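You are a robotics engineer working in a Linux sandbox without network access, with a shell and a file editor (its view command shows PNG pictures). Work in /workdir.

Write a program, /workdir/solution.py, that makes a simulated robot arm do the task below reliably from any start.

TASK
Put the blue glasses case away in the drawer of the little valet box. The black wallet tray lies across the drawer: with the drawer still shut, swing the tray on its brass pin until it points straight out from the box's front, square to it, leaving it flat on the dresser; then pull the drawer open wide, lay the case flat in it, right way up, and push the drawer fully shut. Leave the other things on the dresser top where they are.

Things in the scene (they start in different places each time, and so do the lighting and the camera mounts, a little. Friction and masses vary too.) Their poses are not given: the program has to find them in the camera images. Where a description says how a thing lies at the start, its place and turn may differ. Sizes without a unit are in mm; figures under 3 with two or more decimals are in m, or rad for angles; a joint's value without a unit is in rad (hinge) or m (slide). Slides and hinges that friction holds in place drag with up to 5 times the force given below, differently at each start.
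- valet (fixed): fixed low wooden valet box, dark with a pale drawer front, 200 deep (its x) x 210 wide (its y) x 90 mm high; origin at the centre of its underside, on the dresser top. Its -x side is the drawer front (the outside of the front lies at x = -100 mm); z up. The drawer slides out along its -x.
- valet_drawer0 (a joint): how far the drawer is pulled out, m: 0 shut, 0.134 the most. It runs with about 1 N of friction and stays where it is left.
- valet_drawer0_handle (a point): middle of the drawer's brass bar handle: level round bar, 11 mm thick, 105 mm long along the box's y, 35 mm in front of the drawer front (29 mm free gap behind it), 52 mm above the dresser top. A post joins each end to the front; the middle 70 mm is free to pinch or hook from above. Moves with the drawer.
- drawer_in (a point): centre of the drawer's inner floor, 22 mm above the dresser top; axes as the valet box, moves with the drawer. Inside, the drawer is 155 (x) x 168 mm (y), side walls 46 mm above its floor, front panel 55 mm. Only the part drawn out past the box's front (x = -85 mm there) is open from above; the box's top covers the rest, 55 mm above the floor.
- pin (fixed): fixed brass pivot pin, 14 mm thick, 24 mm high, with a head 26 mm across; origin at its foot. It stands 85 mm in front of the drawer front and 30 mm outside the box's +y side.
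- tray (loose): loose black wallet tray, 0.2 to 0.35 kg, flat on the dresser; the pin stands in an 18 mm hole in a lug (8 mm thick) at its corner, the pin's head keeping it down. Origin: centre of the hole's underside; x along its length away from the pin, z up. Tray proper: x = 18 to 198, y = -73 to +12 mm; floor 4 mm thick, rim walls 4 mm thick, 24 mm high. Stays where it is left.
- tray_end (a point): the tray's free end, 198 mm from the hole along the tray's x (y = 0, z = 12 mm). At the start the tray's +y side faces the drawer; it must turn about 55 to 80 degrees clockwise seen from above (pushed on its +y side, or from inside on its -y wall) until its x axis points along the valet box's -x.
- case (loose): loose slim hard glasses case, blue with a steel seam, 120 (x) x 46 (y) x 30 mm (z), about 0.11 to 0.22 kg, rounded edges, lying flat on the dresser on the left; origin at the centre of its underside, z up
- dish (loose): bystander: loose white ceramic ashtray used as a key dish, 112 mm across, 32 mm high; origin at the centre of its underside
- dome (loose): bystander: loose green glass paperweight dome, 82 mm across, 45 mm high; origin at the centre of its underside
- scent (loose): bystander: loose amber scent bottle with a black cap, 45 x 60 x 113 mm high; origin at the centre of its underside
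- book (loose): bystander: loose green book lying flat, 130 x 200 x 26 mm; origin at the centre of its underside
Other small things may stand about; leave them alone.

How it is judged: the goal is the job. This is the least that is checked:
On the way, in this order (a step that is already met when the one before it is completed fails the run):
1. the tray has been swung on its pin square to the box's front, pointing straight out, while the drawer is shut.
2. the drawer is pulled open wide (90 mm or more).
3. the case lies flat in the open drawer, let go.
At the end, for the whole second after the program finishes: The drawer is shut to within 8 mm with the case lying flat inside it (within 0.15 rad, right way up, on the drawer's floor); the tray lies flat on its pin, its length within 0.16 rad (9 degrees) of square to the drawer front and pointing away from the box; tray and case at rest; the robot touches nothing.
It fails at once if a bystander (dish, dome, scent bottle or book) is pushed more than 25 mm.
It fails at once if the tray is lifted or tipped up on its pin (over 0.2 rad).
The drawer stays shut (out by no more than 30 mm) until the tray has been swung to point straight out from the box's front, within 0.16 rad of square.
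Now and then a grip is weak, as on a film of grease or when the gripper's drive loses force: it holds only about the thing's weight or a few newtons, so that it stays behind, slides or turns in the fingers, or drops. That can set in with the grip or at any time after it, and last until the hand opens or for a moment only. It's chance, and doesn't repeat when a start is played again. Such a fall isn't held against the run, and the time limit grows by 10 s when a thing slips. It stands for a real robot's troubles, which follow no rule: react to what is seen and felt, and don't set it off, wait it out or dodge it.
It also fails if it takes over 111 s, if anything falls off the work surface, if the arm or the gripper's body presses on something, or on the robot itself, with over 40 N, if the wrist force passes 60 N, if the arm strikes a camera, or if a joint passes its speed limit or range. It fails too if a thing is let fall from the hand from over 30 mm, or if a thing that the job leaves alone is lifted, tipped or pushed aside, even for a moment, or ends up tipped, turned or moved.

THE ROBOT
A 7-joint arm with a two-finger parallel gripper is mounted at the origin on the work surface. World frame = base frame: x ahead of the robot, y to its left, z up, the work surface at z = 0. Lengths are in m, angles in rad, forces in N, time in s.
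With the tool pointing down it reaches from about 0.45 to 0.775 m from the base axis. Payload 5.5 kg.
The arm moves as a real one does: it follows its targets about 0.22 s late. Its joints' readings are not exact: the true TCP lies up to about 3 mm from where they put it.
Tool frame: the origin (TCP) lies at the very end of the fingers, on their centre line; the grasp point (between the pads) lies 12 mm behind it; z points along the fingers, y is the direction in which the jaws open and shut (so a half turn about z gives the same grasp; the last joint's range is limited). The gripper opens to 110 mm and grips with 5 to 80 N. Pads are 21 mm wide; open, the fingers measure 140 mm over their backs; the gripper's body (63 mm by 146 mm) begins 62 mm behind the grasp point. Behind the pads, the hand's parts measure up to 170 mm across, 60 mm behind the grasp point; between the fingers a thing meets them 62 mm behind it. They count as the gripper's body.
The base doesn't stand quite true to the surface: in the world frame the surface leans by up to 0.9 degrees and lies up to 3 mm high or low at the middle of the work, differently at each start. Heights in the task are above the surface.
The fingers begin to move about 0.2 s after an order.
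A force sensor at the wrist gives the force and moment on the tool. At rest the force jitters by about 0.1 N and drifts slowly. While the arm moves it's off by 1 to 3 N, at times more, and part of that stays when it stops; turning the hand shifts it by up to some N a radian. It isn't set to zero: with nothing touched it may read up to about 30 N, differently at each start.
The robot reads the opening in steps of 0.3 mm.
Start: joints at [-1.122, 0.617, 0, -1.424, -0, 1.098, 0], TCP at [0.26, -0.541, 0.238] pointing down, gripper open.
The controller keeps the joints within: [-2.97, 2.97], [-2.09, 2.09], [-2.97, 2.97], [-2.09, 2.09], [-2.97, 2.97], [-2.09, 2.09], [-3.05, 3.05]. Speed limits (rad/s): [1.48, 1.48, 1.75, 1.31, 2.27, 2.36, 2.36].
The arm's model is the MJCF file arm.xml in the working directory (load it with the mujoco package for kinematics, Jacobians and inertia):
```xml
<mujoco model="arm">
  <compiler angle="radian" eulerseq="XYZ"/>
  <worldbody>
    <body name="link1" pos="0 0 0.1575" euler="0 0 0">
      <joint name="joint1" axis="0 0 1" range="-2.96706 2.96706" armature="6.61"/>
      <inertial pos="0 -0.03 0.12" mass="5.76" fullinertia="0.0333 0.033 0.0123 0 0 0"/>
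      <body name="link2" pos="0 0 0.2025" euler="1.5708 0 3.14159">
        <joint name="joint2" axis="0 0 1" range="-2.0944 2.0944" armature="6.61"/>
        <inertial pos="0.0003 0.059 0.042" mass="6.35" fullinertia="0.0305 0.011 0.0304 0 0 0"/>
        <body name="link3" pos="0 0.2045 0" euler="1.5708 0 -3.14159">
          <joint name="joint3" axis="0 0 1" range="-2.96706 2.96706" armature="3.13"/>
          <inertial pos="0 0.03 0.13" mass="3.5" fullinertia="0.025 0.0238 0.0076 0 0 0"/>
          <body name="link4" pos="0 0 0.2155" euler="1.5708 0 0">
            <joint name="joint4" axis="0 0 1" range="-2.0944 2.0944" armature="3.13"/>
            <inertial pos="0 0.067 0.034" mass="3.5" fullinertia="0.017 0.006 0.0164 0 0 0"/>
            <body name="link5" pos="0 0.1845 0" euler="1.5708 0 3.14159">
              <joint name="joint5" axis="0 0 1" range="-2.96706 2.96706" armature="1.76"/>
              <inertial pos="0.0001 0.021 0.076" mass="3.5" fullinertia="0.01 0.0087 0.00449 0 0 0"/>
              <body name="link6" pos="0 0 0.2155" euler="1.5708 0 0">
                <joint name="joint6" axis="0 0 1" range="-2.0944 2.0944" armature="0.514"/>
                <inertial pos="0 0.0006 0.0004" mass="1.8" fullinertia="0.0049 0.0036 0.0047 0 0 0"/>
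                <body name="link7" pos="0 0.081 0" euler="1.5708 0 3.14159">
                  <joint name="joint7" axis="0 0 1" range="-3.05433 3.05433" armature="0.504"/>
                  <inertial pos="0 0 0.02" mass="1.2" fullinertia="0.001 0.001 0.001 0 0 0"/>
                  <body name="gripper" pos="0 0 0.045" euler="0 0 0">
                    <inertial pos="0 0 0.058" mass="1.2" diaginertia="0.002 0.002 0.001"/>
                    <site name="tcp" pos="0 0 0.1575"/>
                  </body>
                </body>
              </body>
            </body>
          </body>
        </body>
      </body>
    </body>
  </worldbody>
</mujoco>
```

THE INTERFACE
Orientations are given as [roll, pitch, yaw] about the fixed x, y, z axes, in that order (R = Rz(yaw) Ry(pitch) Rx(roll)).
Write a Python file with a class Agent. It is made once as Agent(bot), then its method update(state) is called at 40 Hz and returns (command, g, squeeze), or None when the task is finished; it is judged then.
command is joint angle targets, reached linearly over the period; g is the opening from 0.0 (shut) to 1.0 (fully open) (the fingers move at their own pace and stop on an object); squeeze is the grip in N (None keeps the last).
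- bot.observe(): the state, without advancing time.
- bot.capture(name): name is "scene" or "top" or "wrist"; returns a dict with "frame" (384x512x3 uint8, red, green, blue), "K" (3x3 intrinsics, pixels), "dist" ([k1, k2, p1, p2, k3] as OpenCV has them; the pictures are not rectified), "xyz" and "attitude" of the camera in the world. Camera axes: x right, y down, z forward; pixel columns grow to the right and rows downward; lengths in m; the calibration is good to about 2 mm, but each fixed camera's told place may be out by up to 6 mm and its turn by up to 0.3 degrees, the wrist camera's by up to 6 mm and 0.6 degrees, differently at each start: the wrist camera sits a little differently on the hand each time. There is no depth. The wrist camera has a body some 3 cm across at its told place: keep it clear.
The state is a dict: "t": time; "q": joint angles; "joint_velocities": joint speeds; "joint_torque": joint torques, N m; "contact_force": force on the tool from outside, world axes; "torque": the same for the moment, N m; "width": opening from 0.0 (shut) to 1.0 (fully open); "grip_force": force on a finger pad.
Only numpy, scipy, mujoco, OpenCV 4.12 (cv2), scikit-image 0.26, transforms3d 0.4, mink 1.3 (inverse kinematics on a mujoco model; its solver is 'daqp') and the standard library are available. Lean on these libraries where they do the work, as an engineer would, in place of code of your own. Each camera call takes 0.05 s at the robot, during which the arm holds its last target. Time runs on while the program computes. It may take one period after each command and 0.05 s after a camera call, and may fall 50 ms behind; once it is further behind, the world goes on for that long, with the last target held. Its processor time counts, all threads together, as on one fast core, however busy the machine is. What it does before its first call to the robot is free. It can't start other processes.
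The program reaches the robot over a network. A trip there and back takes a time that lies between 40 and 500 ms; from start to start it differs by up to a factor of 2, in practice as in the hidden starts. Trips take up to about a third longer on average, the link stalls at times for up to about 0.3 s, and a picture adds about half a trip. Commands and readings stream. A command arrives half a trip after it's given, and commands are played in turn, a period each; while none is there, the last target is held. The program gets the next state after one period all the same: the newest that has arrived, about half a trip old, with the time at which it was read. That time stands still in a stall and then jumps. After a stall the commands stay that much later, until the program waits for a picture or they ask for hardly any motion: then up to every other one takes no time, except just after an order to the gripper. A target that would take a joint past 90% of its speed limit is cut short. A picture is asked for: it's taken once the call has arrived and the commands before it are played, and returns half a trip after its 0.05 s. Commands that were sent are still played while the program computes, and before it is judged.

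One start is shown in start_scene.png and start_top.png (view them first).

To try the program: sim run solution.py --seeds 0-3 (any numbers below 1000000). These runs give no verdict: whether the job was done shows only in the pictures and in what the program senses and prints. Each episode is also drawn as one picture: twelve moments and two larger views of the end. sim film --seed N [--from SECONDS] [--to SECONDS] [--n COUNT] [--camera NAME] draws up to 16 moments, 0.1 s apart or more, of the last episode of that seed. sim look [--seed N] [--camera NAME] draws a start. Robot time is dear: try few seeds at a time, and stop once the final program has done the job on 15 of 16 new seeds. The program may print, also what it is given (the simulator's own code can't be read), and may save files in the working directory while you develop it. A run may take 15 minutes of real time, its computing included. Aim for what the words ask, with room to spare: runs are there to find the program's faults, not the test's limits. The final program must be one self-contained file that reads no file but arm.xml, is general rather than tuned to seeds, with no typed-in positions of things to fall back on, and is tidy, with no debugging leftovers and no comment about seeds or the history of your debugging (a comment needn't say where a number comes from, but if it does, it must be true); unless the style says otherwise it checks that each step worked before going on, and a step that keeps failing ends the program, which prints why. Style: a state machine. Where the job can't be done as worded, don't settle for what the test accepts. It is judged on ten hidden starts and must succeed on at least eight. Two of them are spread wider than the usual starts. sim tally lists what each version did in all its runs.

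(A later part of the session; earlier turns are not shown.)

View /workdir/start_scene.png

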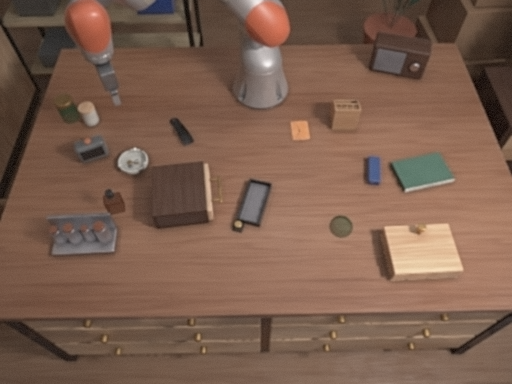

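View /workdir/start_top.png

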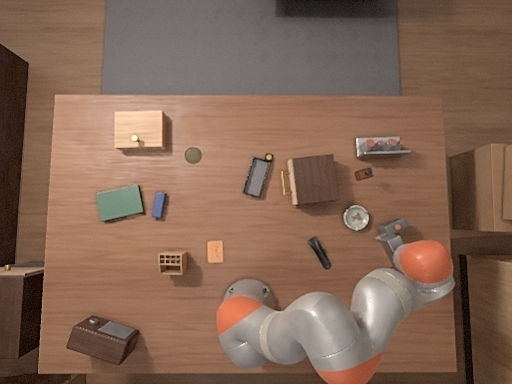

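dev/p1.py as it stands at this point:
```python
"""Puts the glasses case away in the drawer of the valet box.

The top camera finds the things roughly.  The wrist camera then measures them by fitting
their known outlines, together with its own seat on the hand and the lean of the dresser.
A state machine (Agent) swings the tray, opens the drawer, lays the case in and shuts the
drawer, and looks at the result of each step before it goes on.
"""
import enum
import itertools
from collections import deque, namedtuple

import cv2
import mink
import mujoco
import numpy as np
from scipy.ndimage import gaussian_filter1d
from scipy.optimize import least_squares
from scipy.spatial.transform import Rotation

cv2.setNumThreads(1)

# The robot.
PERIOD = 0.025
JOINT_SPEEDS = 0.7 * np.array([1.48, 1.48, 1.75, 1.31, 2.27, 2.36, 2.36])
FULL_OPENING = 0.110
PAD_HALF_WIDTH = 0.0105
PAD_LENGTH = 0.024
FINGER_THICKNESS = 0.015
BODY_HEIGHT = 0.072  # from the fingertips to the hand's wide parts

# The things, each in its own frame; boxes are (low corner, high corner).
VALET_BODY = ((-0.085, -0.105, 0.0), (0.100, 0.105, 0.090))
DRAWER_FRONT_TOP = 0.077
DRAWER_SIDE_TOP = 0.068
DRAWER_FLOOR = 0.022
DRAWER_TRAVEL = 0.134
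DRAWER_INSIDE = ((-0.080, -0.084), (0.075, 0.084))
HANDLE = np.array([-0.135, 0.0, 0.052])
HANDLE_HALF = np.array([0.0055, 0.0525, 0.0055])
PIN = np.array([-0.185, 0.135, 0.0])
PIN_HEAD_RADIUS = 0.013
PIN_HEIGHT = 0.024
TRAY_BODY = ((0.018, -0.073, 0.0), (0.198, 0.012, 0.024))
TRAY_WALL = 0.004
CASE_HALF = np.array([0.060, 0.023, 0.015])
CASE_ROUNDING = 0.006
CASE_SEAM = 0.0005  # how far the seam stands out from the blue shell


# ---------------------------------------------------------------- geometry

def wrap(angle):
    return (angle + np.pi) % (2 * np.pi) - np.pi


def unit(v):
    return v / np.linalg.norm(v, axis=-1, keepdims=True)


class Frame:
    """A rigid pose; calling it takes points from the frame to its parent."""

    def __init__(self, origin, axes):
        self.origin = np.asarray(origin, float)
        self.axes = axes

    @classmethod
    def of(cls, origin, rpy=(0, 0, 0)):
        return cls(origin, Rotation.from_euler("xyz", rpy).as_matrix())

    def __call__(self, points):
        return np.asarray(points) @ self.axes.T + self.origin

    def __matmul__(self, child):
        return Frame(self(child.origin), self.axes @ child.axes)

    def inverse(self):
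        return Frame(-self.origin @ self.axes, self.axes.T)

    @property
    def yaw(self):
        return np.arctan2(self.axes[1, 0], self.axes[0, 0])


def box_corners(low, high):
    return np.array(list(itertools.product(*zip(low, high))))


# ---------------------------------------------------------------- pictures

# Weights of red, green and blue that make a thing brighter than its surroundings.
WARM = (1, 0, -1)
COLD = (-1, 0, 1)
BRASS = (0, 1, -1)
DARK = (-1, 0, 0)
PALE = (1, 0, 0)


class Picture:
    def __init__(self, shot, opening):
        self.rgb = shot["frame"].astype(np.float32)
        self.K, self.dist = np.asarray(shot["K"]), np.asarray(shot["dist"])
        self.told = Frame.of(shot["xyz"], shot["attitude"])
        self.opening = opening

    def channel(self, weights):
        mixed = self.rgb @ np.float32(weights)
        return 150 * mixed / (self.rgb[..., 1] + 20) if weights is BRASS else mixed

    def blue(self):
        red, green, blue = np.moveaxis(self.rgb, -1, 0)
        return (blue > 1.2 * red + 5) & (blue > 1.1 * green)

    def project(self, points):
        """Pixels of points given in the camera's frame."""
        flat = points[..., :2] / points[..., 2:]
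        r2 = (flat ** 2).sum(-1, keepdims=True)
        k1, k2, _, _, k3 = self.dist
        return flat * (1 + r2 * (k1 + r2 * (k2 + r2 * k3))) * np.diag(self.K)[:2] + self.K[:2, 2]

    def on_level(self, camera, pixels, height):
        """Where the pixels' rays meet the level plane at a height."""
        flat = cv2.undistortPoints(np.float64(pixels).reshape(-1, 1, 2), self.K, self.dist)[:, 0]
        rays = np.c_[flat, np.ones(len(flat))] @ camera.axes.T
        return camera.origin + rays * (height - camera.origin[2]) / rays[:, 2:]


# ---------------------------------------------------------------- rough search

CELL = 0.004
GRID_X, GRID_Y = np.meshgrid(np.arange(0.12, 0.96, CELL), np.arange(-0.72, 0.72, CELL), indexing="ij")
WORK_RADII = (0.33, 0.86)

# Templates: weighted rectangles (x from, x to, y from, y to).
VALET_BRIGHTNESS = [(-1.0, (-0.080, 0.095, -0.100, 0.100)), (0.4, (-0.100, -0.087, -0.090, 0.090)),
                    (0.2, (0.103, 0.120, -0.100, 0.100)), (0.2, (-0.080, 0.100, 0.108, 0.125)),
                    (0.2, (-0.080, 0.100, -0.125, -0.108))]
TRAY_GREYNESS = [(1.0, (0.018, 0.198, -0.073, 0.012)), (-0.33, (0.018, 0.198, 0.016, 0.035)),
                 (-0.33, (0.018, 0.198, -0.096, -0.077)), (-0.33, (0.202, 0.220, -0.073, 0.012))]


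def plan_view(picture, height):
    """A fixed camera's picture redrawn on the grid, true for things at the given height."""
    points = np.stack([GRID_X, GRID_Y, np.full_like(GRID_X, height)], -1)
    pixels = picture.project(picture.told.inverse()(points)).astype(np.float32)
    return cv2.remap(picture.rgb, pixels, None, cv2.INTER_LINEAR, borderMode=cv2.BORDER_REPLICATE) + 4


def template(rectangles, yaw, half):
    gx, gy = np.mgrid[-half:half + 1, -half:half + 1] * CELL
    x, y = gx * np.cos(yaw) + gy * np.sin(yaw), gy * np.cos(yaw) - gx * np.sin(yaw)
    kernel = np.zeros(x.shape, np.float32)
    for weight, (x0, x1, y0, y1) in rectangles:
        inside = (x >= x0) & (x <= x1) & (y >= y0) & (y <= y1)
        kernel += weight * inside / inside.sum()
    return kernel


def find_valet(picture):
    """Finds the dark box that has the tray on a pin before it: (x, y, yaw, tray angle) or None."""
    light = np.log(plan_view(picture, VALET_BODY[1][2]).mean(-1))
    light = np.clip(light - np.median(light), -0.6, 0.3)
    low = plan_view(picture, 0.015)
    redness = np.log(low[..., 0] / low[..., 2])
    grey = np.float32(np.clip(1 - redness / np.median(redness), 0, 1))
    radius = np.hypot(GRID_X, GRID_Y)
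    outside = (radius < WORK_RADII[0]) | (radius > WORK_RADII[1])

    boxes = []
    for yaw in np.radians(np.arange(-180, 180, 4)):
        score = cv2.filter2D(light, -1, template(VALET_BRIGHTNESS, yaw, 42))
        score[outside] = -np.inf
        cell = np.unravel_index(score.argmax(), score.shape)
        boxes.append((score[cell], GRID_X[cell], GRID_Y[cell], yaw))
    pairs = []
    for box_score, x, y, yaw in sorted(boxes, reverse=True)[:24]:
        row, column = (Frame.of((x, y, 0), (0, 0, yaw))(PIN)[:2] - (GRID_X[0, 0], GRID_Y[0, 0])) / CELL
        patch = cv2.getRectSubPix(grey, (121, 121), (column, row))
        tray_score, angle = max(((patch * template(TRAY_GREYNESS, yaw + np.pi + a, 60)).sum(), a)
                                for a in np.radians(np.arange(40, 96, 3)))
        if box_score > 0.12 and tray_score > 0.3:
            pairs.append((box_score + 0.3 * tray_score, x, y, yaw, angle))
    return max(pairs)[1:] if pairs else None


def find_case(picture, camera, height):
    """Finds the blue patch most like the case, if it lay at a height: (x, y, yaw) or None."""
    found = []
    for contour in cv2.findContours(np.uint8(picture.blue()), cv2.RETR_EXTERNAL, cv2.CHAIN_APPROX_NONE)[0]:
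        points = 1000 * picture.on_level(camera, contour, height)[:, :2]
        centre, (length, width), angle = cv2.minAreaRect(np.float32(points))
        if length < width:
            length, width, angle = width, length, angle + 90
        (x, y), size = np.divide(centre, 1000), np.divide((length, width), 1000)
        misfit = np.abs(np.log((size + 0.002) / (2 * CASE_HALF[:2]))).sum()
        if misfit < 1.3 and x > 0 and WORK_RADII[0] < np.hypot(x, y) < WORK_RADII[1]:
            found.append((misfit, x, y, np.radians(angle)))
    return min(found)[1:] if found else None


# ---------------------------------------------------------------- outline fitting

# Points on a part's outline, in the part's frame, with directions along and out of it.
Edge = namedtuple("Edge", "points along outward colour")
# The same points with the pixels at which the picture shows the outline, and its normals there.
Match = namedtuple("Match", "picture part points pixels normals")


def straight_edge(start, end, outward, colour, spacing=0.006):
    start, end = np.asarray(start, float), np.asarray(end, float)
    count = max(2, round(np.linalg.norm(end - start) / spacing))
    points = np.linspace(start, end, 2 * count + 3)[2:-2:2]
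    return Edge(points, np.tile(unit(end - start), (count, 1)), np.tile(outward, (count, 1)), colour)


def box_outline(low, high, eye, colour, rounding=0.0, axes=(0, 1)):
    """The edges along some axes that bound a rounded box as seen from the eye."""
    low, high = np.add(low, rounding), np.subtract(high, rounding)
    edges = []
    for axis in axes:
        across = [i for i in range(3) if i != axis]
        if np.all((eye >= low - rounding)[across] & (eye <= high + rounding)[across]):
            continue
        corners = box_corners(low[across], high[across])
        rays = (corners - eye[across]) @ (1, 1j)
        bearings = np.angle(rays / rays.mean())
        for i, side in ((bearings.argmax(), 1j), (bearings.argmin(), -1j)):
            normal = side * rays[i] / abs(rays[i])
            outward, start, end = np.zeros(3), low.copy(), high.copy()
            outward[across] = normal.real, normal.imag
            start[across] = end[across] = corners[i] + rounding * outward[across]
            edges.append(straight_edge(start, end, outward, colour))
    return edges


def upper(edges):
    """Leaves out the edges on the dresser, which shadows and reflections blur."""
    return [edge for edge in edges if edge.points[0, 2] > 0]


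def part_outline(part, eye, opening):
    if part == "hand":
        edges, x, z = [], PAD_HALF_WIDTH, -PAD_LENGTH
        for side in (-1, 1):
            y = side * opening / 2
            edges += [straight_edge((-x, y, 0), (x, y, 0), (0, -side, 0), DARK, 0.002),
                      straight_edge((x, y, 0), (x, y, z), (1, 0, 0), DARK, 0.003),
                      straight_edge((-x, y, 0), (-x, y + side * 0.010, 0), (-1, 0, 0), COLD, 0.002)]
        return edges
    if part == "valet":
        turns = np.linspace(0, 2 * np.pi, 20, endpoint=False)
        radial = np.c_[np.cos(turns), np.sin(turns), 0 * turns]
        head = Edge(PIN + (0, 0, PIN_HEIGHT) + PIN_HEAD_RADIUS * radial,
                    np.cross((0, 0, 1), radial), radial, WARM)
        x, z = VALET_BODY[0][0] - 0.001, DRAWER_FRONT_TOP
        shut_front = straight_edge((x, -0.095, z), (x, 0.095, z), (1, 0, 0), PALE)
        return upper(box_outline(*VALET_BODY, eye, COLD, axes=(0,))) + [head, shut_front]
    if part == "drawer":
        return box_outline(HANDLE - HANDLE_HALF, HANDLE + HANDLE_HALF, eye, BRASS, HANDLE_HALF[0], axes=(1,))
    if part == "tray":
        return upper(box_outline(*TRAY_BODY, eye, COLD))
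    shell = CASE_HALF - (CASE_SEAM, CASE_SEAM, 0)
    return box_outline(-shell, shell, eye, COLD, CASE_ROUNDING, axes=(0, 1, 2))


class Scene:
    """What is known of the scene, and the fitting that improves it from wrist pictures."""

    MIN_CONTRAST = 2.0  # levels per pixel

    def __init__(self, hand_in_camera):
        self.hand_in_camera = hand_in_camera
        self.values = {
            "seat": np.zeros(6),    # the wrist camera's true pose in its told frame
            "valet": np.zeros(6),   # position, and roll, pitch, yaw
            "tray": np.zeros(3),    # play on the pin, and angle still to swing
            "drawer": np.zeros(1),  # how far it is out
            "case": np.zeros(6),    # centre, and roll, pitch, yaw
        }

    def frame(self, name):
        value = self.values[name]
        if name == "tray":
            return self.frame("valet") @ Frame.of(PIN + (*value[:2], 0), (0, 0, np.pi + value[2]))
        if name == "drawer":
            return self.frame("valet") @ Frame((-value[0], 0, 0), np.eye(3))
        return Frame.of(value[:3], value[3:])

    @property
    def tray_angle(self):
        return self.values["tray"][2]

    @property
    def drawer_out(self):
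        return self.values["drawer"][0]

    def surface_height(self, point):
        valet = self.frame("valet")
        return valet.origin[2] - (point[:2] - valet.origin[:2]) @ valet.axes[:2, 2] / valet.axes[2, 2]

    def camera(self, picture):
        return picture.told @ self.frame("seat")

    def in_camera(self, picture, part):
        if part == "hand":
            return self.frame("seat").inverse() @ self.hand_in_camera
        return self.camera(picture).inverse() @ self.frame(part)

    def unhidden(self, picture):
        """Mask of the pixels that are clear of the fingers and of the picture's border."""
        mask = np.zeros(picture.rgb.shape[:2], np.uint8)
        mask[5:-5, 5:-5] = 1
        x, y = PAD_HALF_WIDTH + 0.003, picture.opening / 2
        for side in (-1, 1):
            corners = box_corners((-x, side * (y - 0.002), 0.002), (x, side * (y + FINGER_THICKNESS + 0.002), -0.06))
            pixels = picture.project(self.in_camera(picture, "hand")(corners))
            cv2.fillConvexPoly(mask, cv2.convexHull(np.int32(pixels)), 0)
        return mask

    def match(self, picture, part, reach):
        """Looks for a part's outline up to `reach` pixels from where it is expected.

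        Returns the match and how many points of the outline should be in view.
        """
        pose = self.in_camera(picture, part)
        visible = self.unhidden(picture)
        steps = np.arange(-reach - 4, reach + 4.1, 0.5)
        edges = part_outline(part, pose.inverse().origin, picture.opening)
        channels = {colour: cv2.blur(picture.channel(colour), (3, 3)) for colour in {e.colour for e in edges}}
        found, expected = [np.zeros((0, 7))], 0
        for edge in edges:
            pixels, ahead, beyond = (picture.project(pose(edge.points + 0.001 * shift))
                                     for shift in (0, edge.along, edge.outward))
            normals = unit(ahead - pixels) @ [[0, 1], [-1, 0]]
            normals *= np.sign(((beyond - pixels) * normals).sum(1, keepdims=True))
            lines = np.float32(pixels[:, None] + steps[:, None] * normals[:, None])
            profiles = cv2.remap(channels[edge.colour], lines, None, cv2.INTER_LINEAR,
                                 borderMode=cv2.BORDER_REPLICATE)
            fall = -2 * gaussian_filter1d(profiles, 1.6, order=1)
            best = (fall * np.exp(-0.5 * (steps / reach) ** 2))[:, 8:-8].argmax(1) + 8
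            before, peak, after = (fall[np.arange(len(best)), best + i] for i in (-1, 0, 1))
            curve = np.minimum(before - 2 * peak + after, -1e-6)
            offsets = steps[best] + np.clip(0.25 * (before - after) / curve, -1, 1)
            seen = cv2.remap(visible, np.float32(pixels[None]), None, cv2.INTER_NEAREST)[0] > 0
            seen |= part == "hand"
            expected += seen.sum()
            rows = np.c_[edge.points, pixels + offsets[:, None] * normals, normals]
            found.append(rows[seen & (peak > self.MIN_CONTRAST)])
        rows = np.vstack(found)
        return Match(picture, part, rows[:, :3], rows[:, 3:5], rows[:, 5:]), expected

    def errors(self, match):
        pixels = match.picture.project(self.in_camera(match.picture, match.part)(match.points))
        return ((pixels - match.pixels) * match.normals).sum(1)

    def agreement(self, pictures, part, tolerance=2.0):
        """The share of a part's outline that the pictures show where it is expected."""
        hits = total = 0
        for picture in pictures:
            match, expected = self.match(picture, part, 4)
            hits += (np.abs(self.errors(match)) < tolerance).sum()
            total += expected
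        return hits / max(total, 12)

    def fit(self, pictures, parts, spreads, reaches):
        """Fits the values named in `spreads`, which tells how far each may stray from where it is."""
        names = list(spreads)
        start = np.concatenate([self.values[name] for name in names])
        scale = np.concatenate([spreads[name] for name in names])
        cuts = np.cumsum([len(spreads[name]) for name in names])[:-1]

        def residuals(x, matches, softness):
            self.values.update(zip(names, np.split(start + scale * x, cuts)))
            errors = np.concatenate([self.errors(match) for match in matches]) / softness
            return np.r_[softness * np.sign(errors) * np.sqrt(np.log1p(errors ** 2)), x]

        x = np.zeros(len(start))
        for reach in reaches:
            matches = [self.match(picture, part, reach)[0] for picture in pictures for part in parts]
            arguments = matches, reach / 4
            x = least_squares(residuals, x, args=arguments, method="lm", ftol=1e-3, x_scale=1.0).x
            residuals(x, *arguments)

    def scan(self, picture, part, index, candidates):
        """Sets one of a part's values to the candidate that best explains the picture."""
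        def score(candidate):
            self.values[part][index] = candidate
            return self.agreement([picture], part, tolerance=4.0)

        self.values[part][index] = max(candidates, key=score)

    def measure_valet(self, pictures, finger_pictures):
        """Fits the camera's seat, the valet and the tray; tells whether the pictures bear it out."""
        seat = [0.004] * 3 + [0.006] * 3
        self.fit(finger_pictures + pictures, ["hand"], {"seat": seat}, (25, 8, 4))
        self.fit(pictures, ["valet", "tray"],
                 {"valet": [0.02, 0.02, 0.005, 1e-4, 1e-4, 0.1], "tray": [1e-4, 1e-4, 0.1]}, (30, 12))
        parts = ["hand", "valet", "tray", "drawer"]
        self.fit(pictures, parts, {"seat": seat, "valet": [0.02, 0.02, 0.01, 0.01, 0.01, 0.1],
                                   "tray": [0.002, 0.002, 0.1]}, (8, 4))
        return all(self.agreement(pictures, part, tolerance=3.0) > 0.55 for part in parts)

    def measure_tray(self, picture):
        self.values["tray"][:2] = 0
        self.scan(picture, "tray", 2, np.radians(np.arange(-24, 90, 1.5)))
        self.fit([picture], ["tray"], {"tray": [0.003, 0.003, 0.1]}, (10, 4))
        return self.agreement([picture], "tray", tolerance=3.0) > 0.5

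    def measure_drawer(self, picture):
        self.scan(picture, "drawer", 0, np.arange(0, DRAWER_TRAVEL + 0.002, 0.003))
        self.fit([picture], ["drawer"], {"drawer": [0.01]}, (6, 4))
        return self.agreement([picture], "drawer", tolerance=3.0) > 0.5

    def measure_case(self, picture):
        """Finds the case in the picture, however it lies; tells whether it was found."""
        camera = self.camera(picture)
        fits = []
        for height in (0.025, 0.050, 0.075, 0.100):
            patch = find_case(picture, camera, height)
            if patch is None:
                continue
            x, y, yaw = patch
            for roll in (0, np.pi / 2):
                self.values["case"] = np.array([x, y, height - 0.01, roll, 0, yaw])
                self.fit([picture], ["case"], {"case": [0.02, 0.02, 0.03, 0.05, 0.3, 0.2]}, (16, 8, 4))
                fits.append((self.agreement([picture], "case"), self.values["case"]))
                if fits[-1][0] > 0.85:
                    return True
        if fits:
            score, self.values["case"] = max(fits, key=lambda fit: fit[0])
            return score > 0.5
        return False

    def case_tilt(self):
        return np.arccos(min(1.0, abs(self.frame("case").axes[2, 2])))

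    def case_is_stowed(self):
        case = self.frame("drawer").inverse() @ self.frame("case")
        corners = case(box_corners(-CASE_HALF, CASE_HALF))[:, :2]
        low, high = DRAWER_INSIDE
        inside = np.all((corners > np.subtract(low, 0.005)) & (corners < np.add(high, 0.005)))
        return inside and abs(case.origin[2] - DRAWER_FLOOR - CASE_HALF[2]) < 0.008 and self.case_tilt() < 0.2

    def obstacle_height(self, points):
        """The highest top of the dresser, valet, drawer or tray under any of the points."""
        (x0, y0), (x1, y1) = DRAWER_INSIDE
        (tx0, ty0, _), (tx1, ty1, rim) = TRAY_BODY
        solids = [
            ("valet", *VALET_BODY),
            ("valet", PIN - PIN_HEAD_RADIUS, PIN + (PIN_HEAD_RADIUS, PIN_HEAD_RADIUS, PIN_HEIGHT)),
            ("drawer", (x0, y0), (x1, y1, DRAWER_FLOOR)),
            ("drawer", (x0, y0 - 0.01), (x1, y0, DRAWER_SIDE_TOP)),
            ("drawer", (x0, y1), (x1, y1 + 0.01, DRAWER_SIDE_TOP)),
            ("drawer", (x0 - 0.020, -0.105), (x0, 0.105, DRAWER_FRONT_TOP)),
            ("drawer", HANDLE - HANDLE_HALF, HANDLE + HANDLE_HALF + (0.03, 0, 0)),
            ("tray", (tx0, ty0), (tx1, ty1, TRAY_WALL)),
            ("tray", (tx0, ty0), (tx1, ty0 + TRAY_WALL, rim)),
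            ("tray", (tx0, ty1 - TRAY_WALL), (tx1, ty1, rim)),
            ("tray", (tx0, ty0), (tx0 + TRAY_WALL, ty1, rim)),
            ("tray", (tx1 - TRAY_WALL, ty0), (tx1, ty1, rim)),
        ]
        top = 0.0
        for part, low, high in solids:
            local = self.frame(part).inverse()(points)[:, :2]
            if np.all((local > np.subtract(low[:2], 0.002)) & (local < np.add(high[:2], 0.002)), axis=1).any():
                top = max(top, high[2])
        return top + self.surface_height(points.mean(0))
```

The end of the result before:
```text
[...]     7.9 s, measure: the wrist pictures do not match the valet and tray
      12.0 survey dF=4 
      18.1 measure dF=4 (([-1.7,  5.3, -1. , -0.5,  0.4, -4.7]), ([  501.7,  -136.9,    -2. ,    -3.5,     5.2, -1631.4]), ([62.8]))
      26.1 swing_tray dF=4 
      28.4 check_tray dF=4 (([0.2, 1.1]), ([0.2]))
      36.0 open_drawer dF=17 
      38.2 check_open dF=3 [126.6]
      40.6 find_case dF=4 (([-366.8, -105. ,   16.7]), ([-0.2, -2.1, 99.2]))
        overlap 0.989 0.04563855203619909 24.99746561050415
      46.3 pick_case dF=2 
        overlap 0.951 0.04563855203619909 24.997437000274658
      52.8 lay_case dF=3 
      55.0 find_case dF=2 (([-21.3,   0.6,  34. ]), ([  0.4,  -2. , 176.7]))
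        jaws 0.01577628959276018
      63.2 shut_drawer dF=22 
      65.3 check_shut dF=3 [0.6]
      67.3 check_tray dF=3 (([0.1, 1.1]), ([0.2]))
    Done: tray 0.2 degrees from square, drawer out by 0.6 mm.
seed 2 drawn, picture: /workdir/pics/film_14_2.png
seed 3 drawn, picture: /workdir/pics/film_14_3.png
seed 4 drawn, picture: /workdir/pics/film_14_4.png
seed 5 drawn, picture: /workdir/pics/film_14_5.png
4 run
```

```bash
cd /workdir; mkdir -p looks; for s in $(seq 100 159); do f=$(sim look --seed $s --camera top | awk '{print $2}'); mv $f looks/top_$s.png; done; python - <<'E'
import cv2,numpy as np,glob
I=[cv2.imread(f)[70:330,70:450] for f in sorted(glob.glob('looks/top_*'))[:30]]
cv2.imwrite('a.png',np.vstack([np.hstack(I[k:k+5]) for k in range(0,30,5)]))
E
```

View /workdir/a.png

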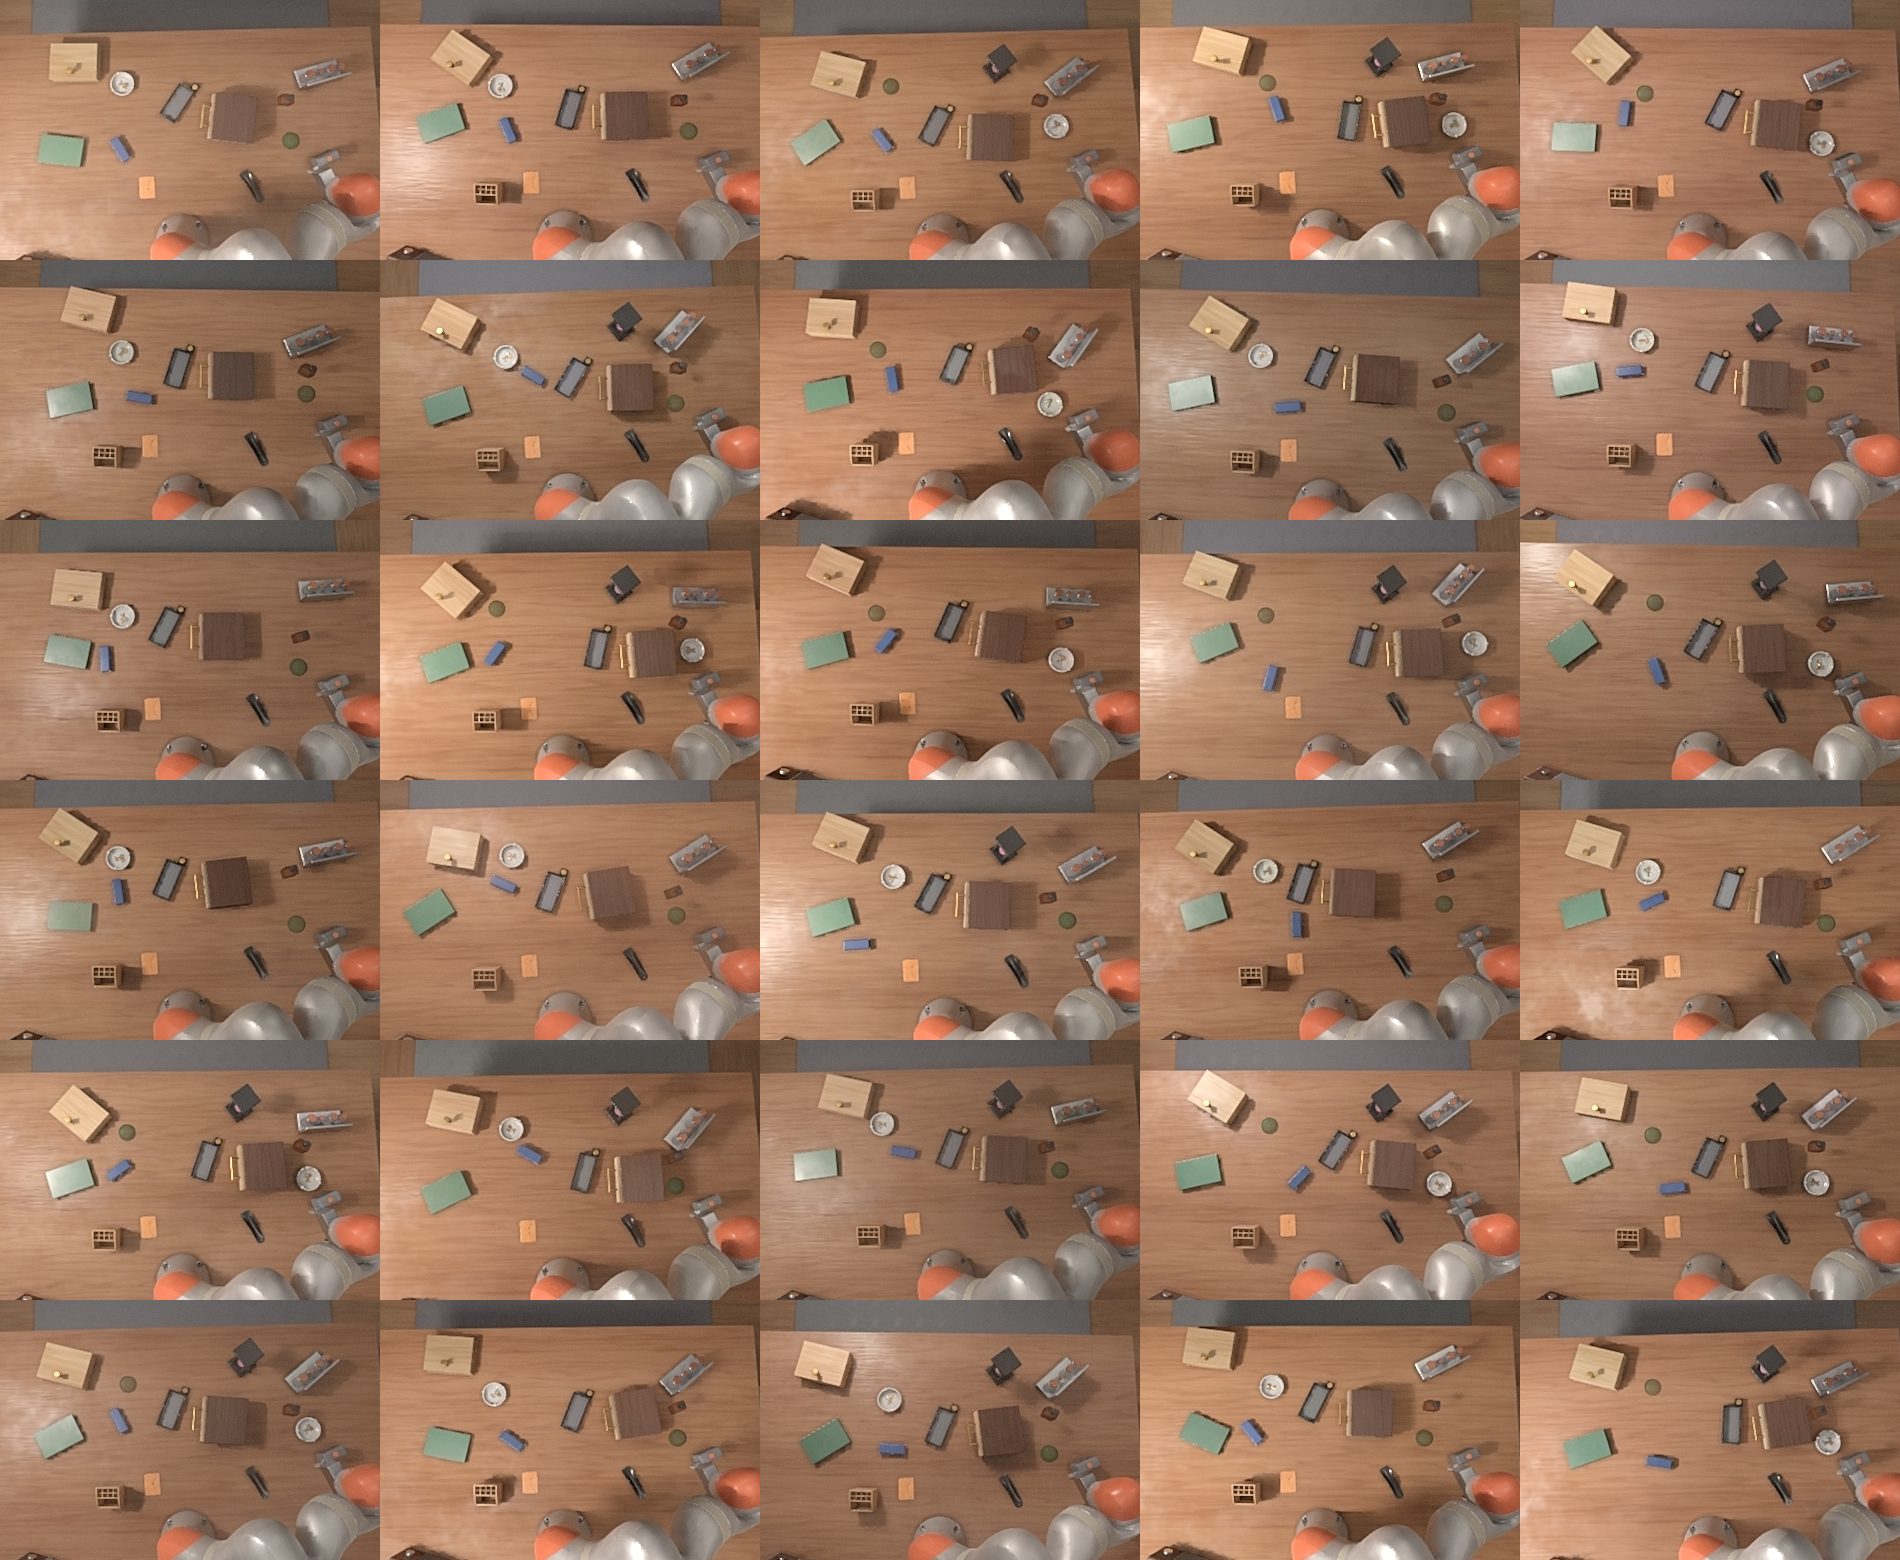

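```bash
cd /workdir; python - <<'E'
s=open('dev/p1.py').read()
a=s.index("# Templates: weighted");b=s.index("def plan_view")
s=s[:a]+'''# How things look from above: rectangles (x from, x to, y from, y to) painted in turn, each
# with its warmth (red less blue) as a share of the dresser's.
TRAY_LOOK = [(1.0, (-0.030, 0.218, -0.093, 0.032)), (0.0, (0.018, 0.198, -0.073, 0.012)),
             (0.1, (-0.018, 0.018, -0.018, 0.018)), (1.2, (-0.011, 0.011, -0.011, 0.011))]
VALET_LOOK = [(1.0, (-0.150, 0.120, -0.125, 0.125)), (0.4, (-0.085, 0.100, -0.105, 0.105)),
              (1.1, (-0.100, -0.085, -0.100, 0.100)), (1.3, (-0.141, -0.129, -0.052, 0.052))]


'''+s[b:]
s=s.replace('''def plan_view(picture, height):
    """A fixed camera's picture redrawn on the grid, true for things at the given height."""''','''def warmth_map(picture, height):
    """A fixed camera's view of red less blue on the grid, true for things at the given height."""''')
s=s.replace("    return cv2.remap(picture.rgb, pixels, None, cv2.INTER_LINEAR, borderMode=cv2.BORDER_REPLICATE) + 4",
"""    warmth = cv2.remap(picture.channel(WARM), pixels, None, cv2.INTER_LINEAR, borderMode=cv2.BORDER_REPLICATE)
    return np.clip(warmth / np.median(warmth), 0, 1.3)""")
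a=s.index("def template(");b=s.index("def find_case")
s=s[:a]+'''def likeness(image, look, yaw):
    """The normalised correlation of an image with a look, for the thing's origin at each cell."""
    half = int(np.abs(look[0][1]).reshape(2, 2).max(1) @ (1, 0.3) / CELL)
    gx, gy = np.mgrid[-half:half + 1, -half:half + 1] * CELL
    x, y = gx * np.cos(yaw) + gy * np.sin(yaw), gy * np.cos(yaw) - gx * np.sin(yaw)
    painted = np.full(x.shape, np.nan, np.float32)
    for warmth, (x0, x1, y0, y1) in look:
        painted[(x >= x0) & (x <= x1) & (y >= y0) & (y <= y1)] = warmth
    weights = np.float32(np.isfinite(painted) / np.isfinite(painted).sum())
    pattern = np.nan_to_num((painted - np.nanmean(painted)) / np.nanstd(painted))
    variance = cv2.filter2D(image ** 2, -1, weights) - cv2.filter2D(image, -1, weights) ** 2
    return cv2.filter2D(image, -1, weights * pattern) / np.sqrt(variance + 0.003)


def find_valet(picture):
    """Finds the tray on its pin together with the box it lies before: (x, y, yaw, tray angle) or None."""
    low, high = warmth_map(picture, 0.02), warmth_map(picture, 0.085)
    outside = np.hypot(GRID_X, GRID_Y) > WORK_RADII[1]
    trays = []
    for yaw in np.radians(np.arange(-180, 180, 5)):
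        score = np.where(outside, -1, likeness(low, TRAY_LOOK, yaw))
        cell = np.unravel_index(score.argmax(), score.shape)
        trays.append((score[cell], GRID_X[cell], GRID_Y[cell], yaw))
    pairs = []
    for tray_score, pin_x, pin_y, tray_yaw in sorted(trays, reverse=True)[:4]:
        for angle in np.radians(np.arange(36, 100, 3)):
            yaw = wrap(tray_yaw - np.pi - angle)
            x, y, _ = Frame.of((pin_x, pin_y, 0), (0, 0, yaw))(-PIN)
            centre = (y - GRID_Y[0, 0]) / CELL, (x - GRID_X[0, 0]) / CELL
            score = likeness(cv2.getRectSubPix(high, (101, 101), centre), VALET_LOOK, yaw)[48:53, 48:53]
            dx, dy = (np.array(np.unravel_index(score.argmax(), score.shape)) - 2) * CELL
            pairs.append((tray_score * score.max(), x + dx, y + dy, yaw, angle))
    global DBG; DBG = (sorted(trays, reverse=True), sorted(pairs, reverse=True))
    return max(pairs)[1:] if max(pairs)[0] > 0.3 else None


'''+s[b:]
open('dev/p1.py','w').write(s)
E
cat > dev/t2.py <<'E'
import pickle,glob,time
exec(open('dev/p1.py').read())
np.set_printoptions(precision=2,suppress=True,linewidth=160)
D=pickle.load(open(sorted(glob.glob('data/g_*'))[0],'rb'))['top']
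ims=[]
for f in sorted(glob.glob('looks/top_*'))+sorted(glob.glob('data/r_*/pic_*survey.pkl')):
    if f.endswith('png'): D['frame']=cv2.imread(f)[:,:,::-1].copy();p=Picture(D,0)
    else: p=Picture(pickle.load(open(f,'rb'))[0],0)
    t=time.time();v=find_valet(p);c=find_case(p,p.told,.025);T,P=DBG
    o=[x[0] for x in T if np.hypot(x[1]-T[0][1],x[2]-T[0][2])>.03][0]
    print(f[-18:],np.array([T[0][0],o,P[0][0]]),np.array(v[:2]),np.degrees(v[2:]).round(),np.array(c),round(time.time()-t,2))
    I=p.rgb.astype('u1')[:,:,::-1].copy();F=Frame.of((v[0],v[1],0),(0,0,v[2]))
    cv2.polylines(I,[np.int32(np.round(p.project(p.told.inverse()(F([(-.085,-.105,.09),(.1,-.105,.09),(.1,.105,.09),(-.085,.105,.09)])))))],1,(0,255,0))
    cv2.circle(I,np.int32(p.project(p.told.inverse()([c[0],c[1],.025]))),2,(0,255,255),-1)
    ims.append(I[120:260,150:380])
cv2.imwrite('a.png',np.vstack([np.hstack(ims[k:k+8]) for k in range(0,64,8)]))
E
python dev/t2.py
```

View /workdir/a.png

```text
looks/top_100.png [0.87 0.86 0.71] [ 0.56 -0.23] [-98.  63.] [0.43 0.28 0.55] 1.16
looks/top_101.png [0.87 0.85 0.72] [ 0.57 -0.28] [-90.  75.] [0.51 0.24 0.44] 1.17
looks/top_102.png [0.87 0.86 0.75] [ 0.47 -0.22] [-91.  66.] [0.47 0.27 0.68] 1.17
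looks/top_103.png [0.87 0.85 0.7 ] [ 0.54 -0.38] [-85.  75.] [0.62 0.2  0.33] 1.22
looks/top_104.png [0.88 0.86 0.71] [ 0.53 -0.34] [-97.  72.] [0.6  0.35 3.02] 1.21
looks/top_105.png [0.87 0.85 0.77] [ 0.57 -0.23] [-90.  75.] [0.48 0.19 1.37] 1.14
looks/top_106.png [0.88 0.86 0.68] [ 0.51 -0.31] [-90.  60.] [0.58 0.13 0.98] 1.26
looks/top_107.png [0.88 0.86 0.73] [ 0.59 -0.33] [-85.  60.] [0.56 0.22 0.18] 1.26
looks/top_108.png [0.88 0.87 0.69] [ 0.55 -0.25] [-94.  69.] [0.44 0.15 1.56] 1.3
looks/top_109.png [0.88 0.86 0.71] [ 0.52 -0.29] [-94.  69.] [0.61 0.33 1.56] 1.23
looks/top_110.png [0.87 0.86 0.72] [ 0.57 -0.18] [-90.  60.] [0.48 0.35 0.03] 1.24
looks/top_111.png [0.88 0.86 0.72] [ 0.49 -0.41] [-87.  72.] [0.5  0.3  2.57] 1.22
looks/top_112.png [0.87 0.85 0.69] [ 0.56 -0.27] [-100.   75.] [0.56 0.25 2.48] 1.14
looks/top_113.png [0.86 0.84 0.68] [ 0.49 -0.43] [-90.  75.] [0.38 0.23 2.88] 1.17
looks/top_114.png [0.86 0.84 0.61] [ 0.51 -0.27] [-90.  60.] [0.42 0.2  0.34] 1.19
looks/top_115.png [0.87 0.85 0.7 ] [ 0.62 -0.21] [-85.  60.] [0.6  0.29 0.18] 1.27
looks/top_116.png [0.87 0.85 0.65] [ 0.58 -0.22] [-80.  60.] None 1.24
Traceback (most recent call last):
  File "/workdir/dev/t2.py", line 14, in <module>
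    cv2.circle(I,np.int32(p.project(p.told.inverse()([c[0],c[1],.025]))),2,(0,255,255),-1)
                                                      ~^^^
TypeError: 'NoneType' object is not subscriptable
```

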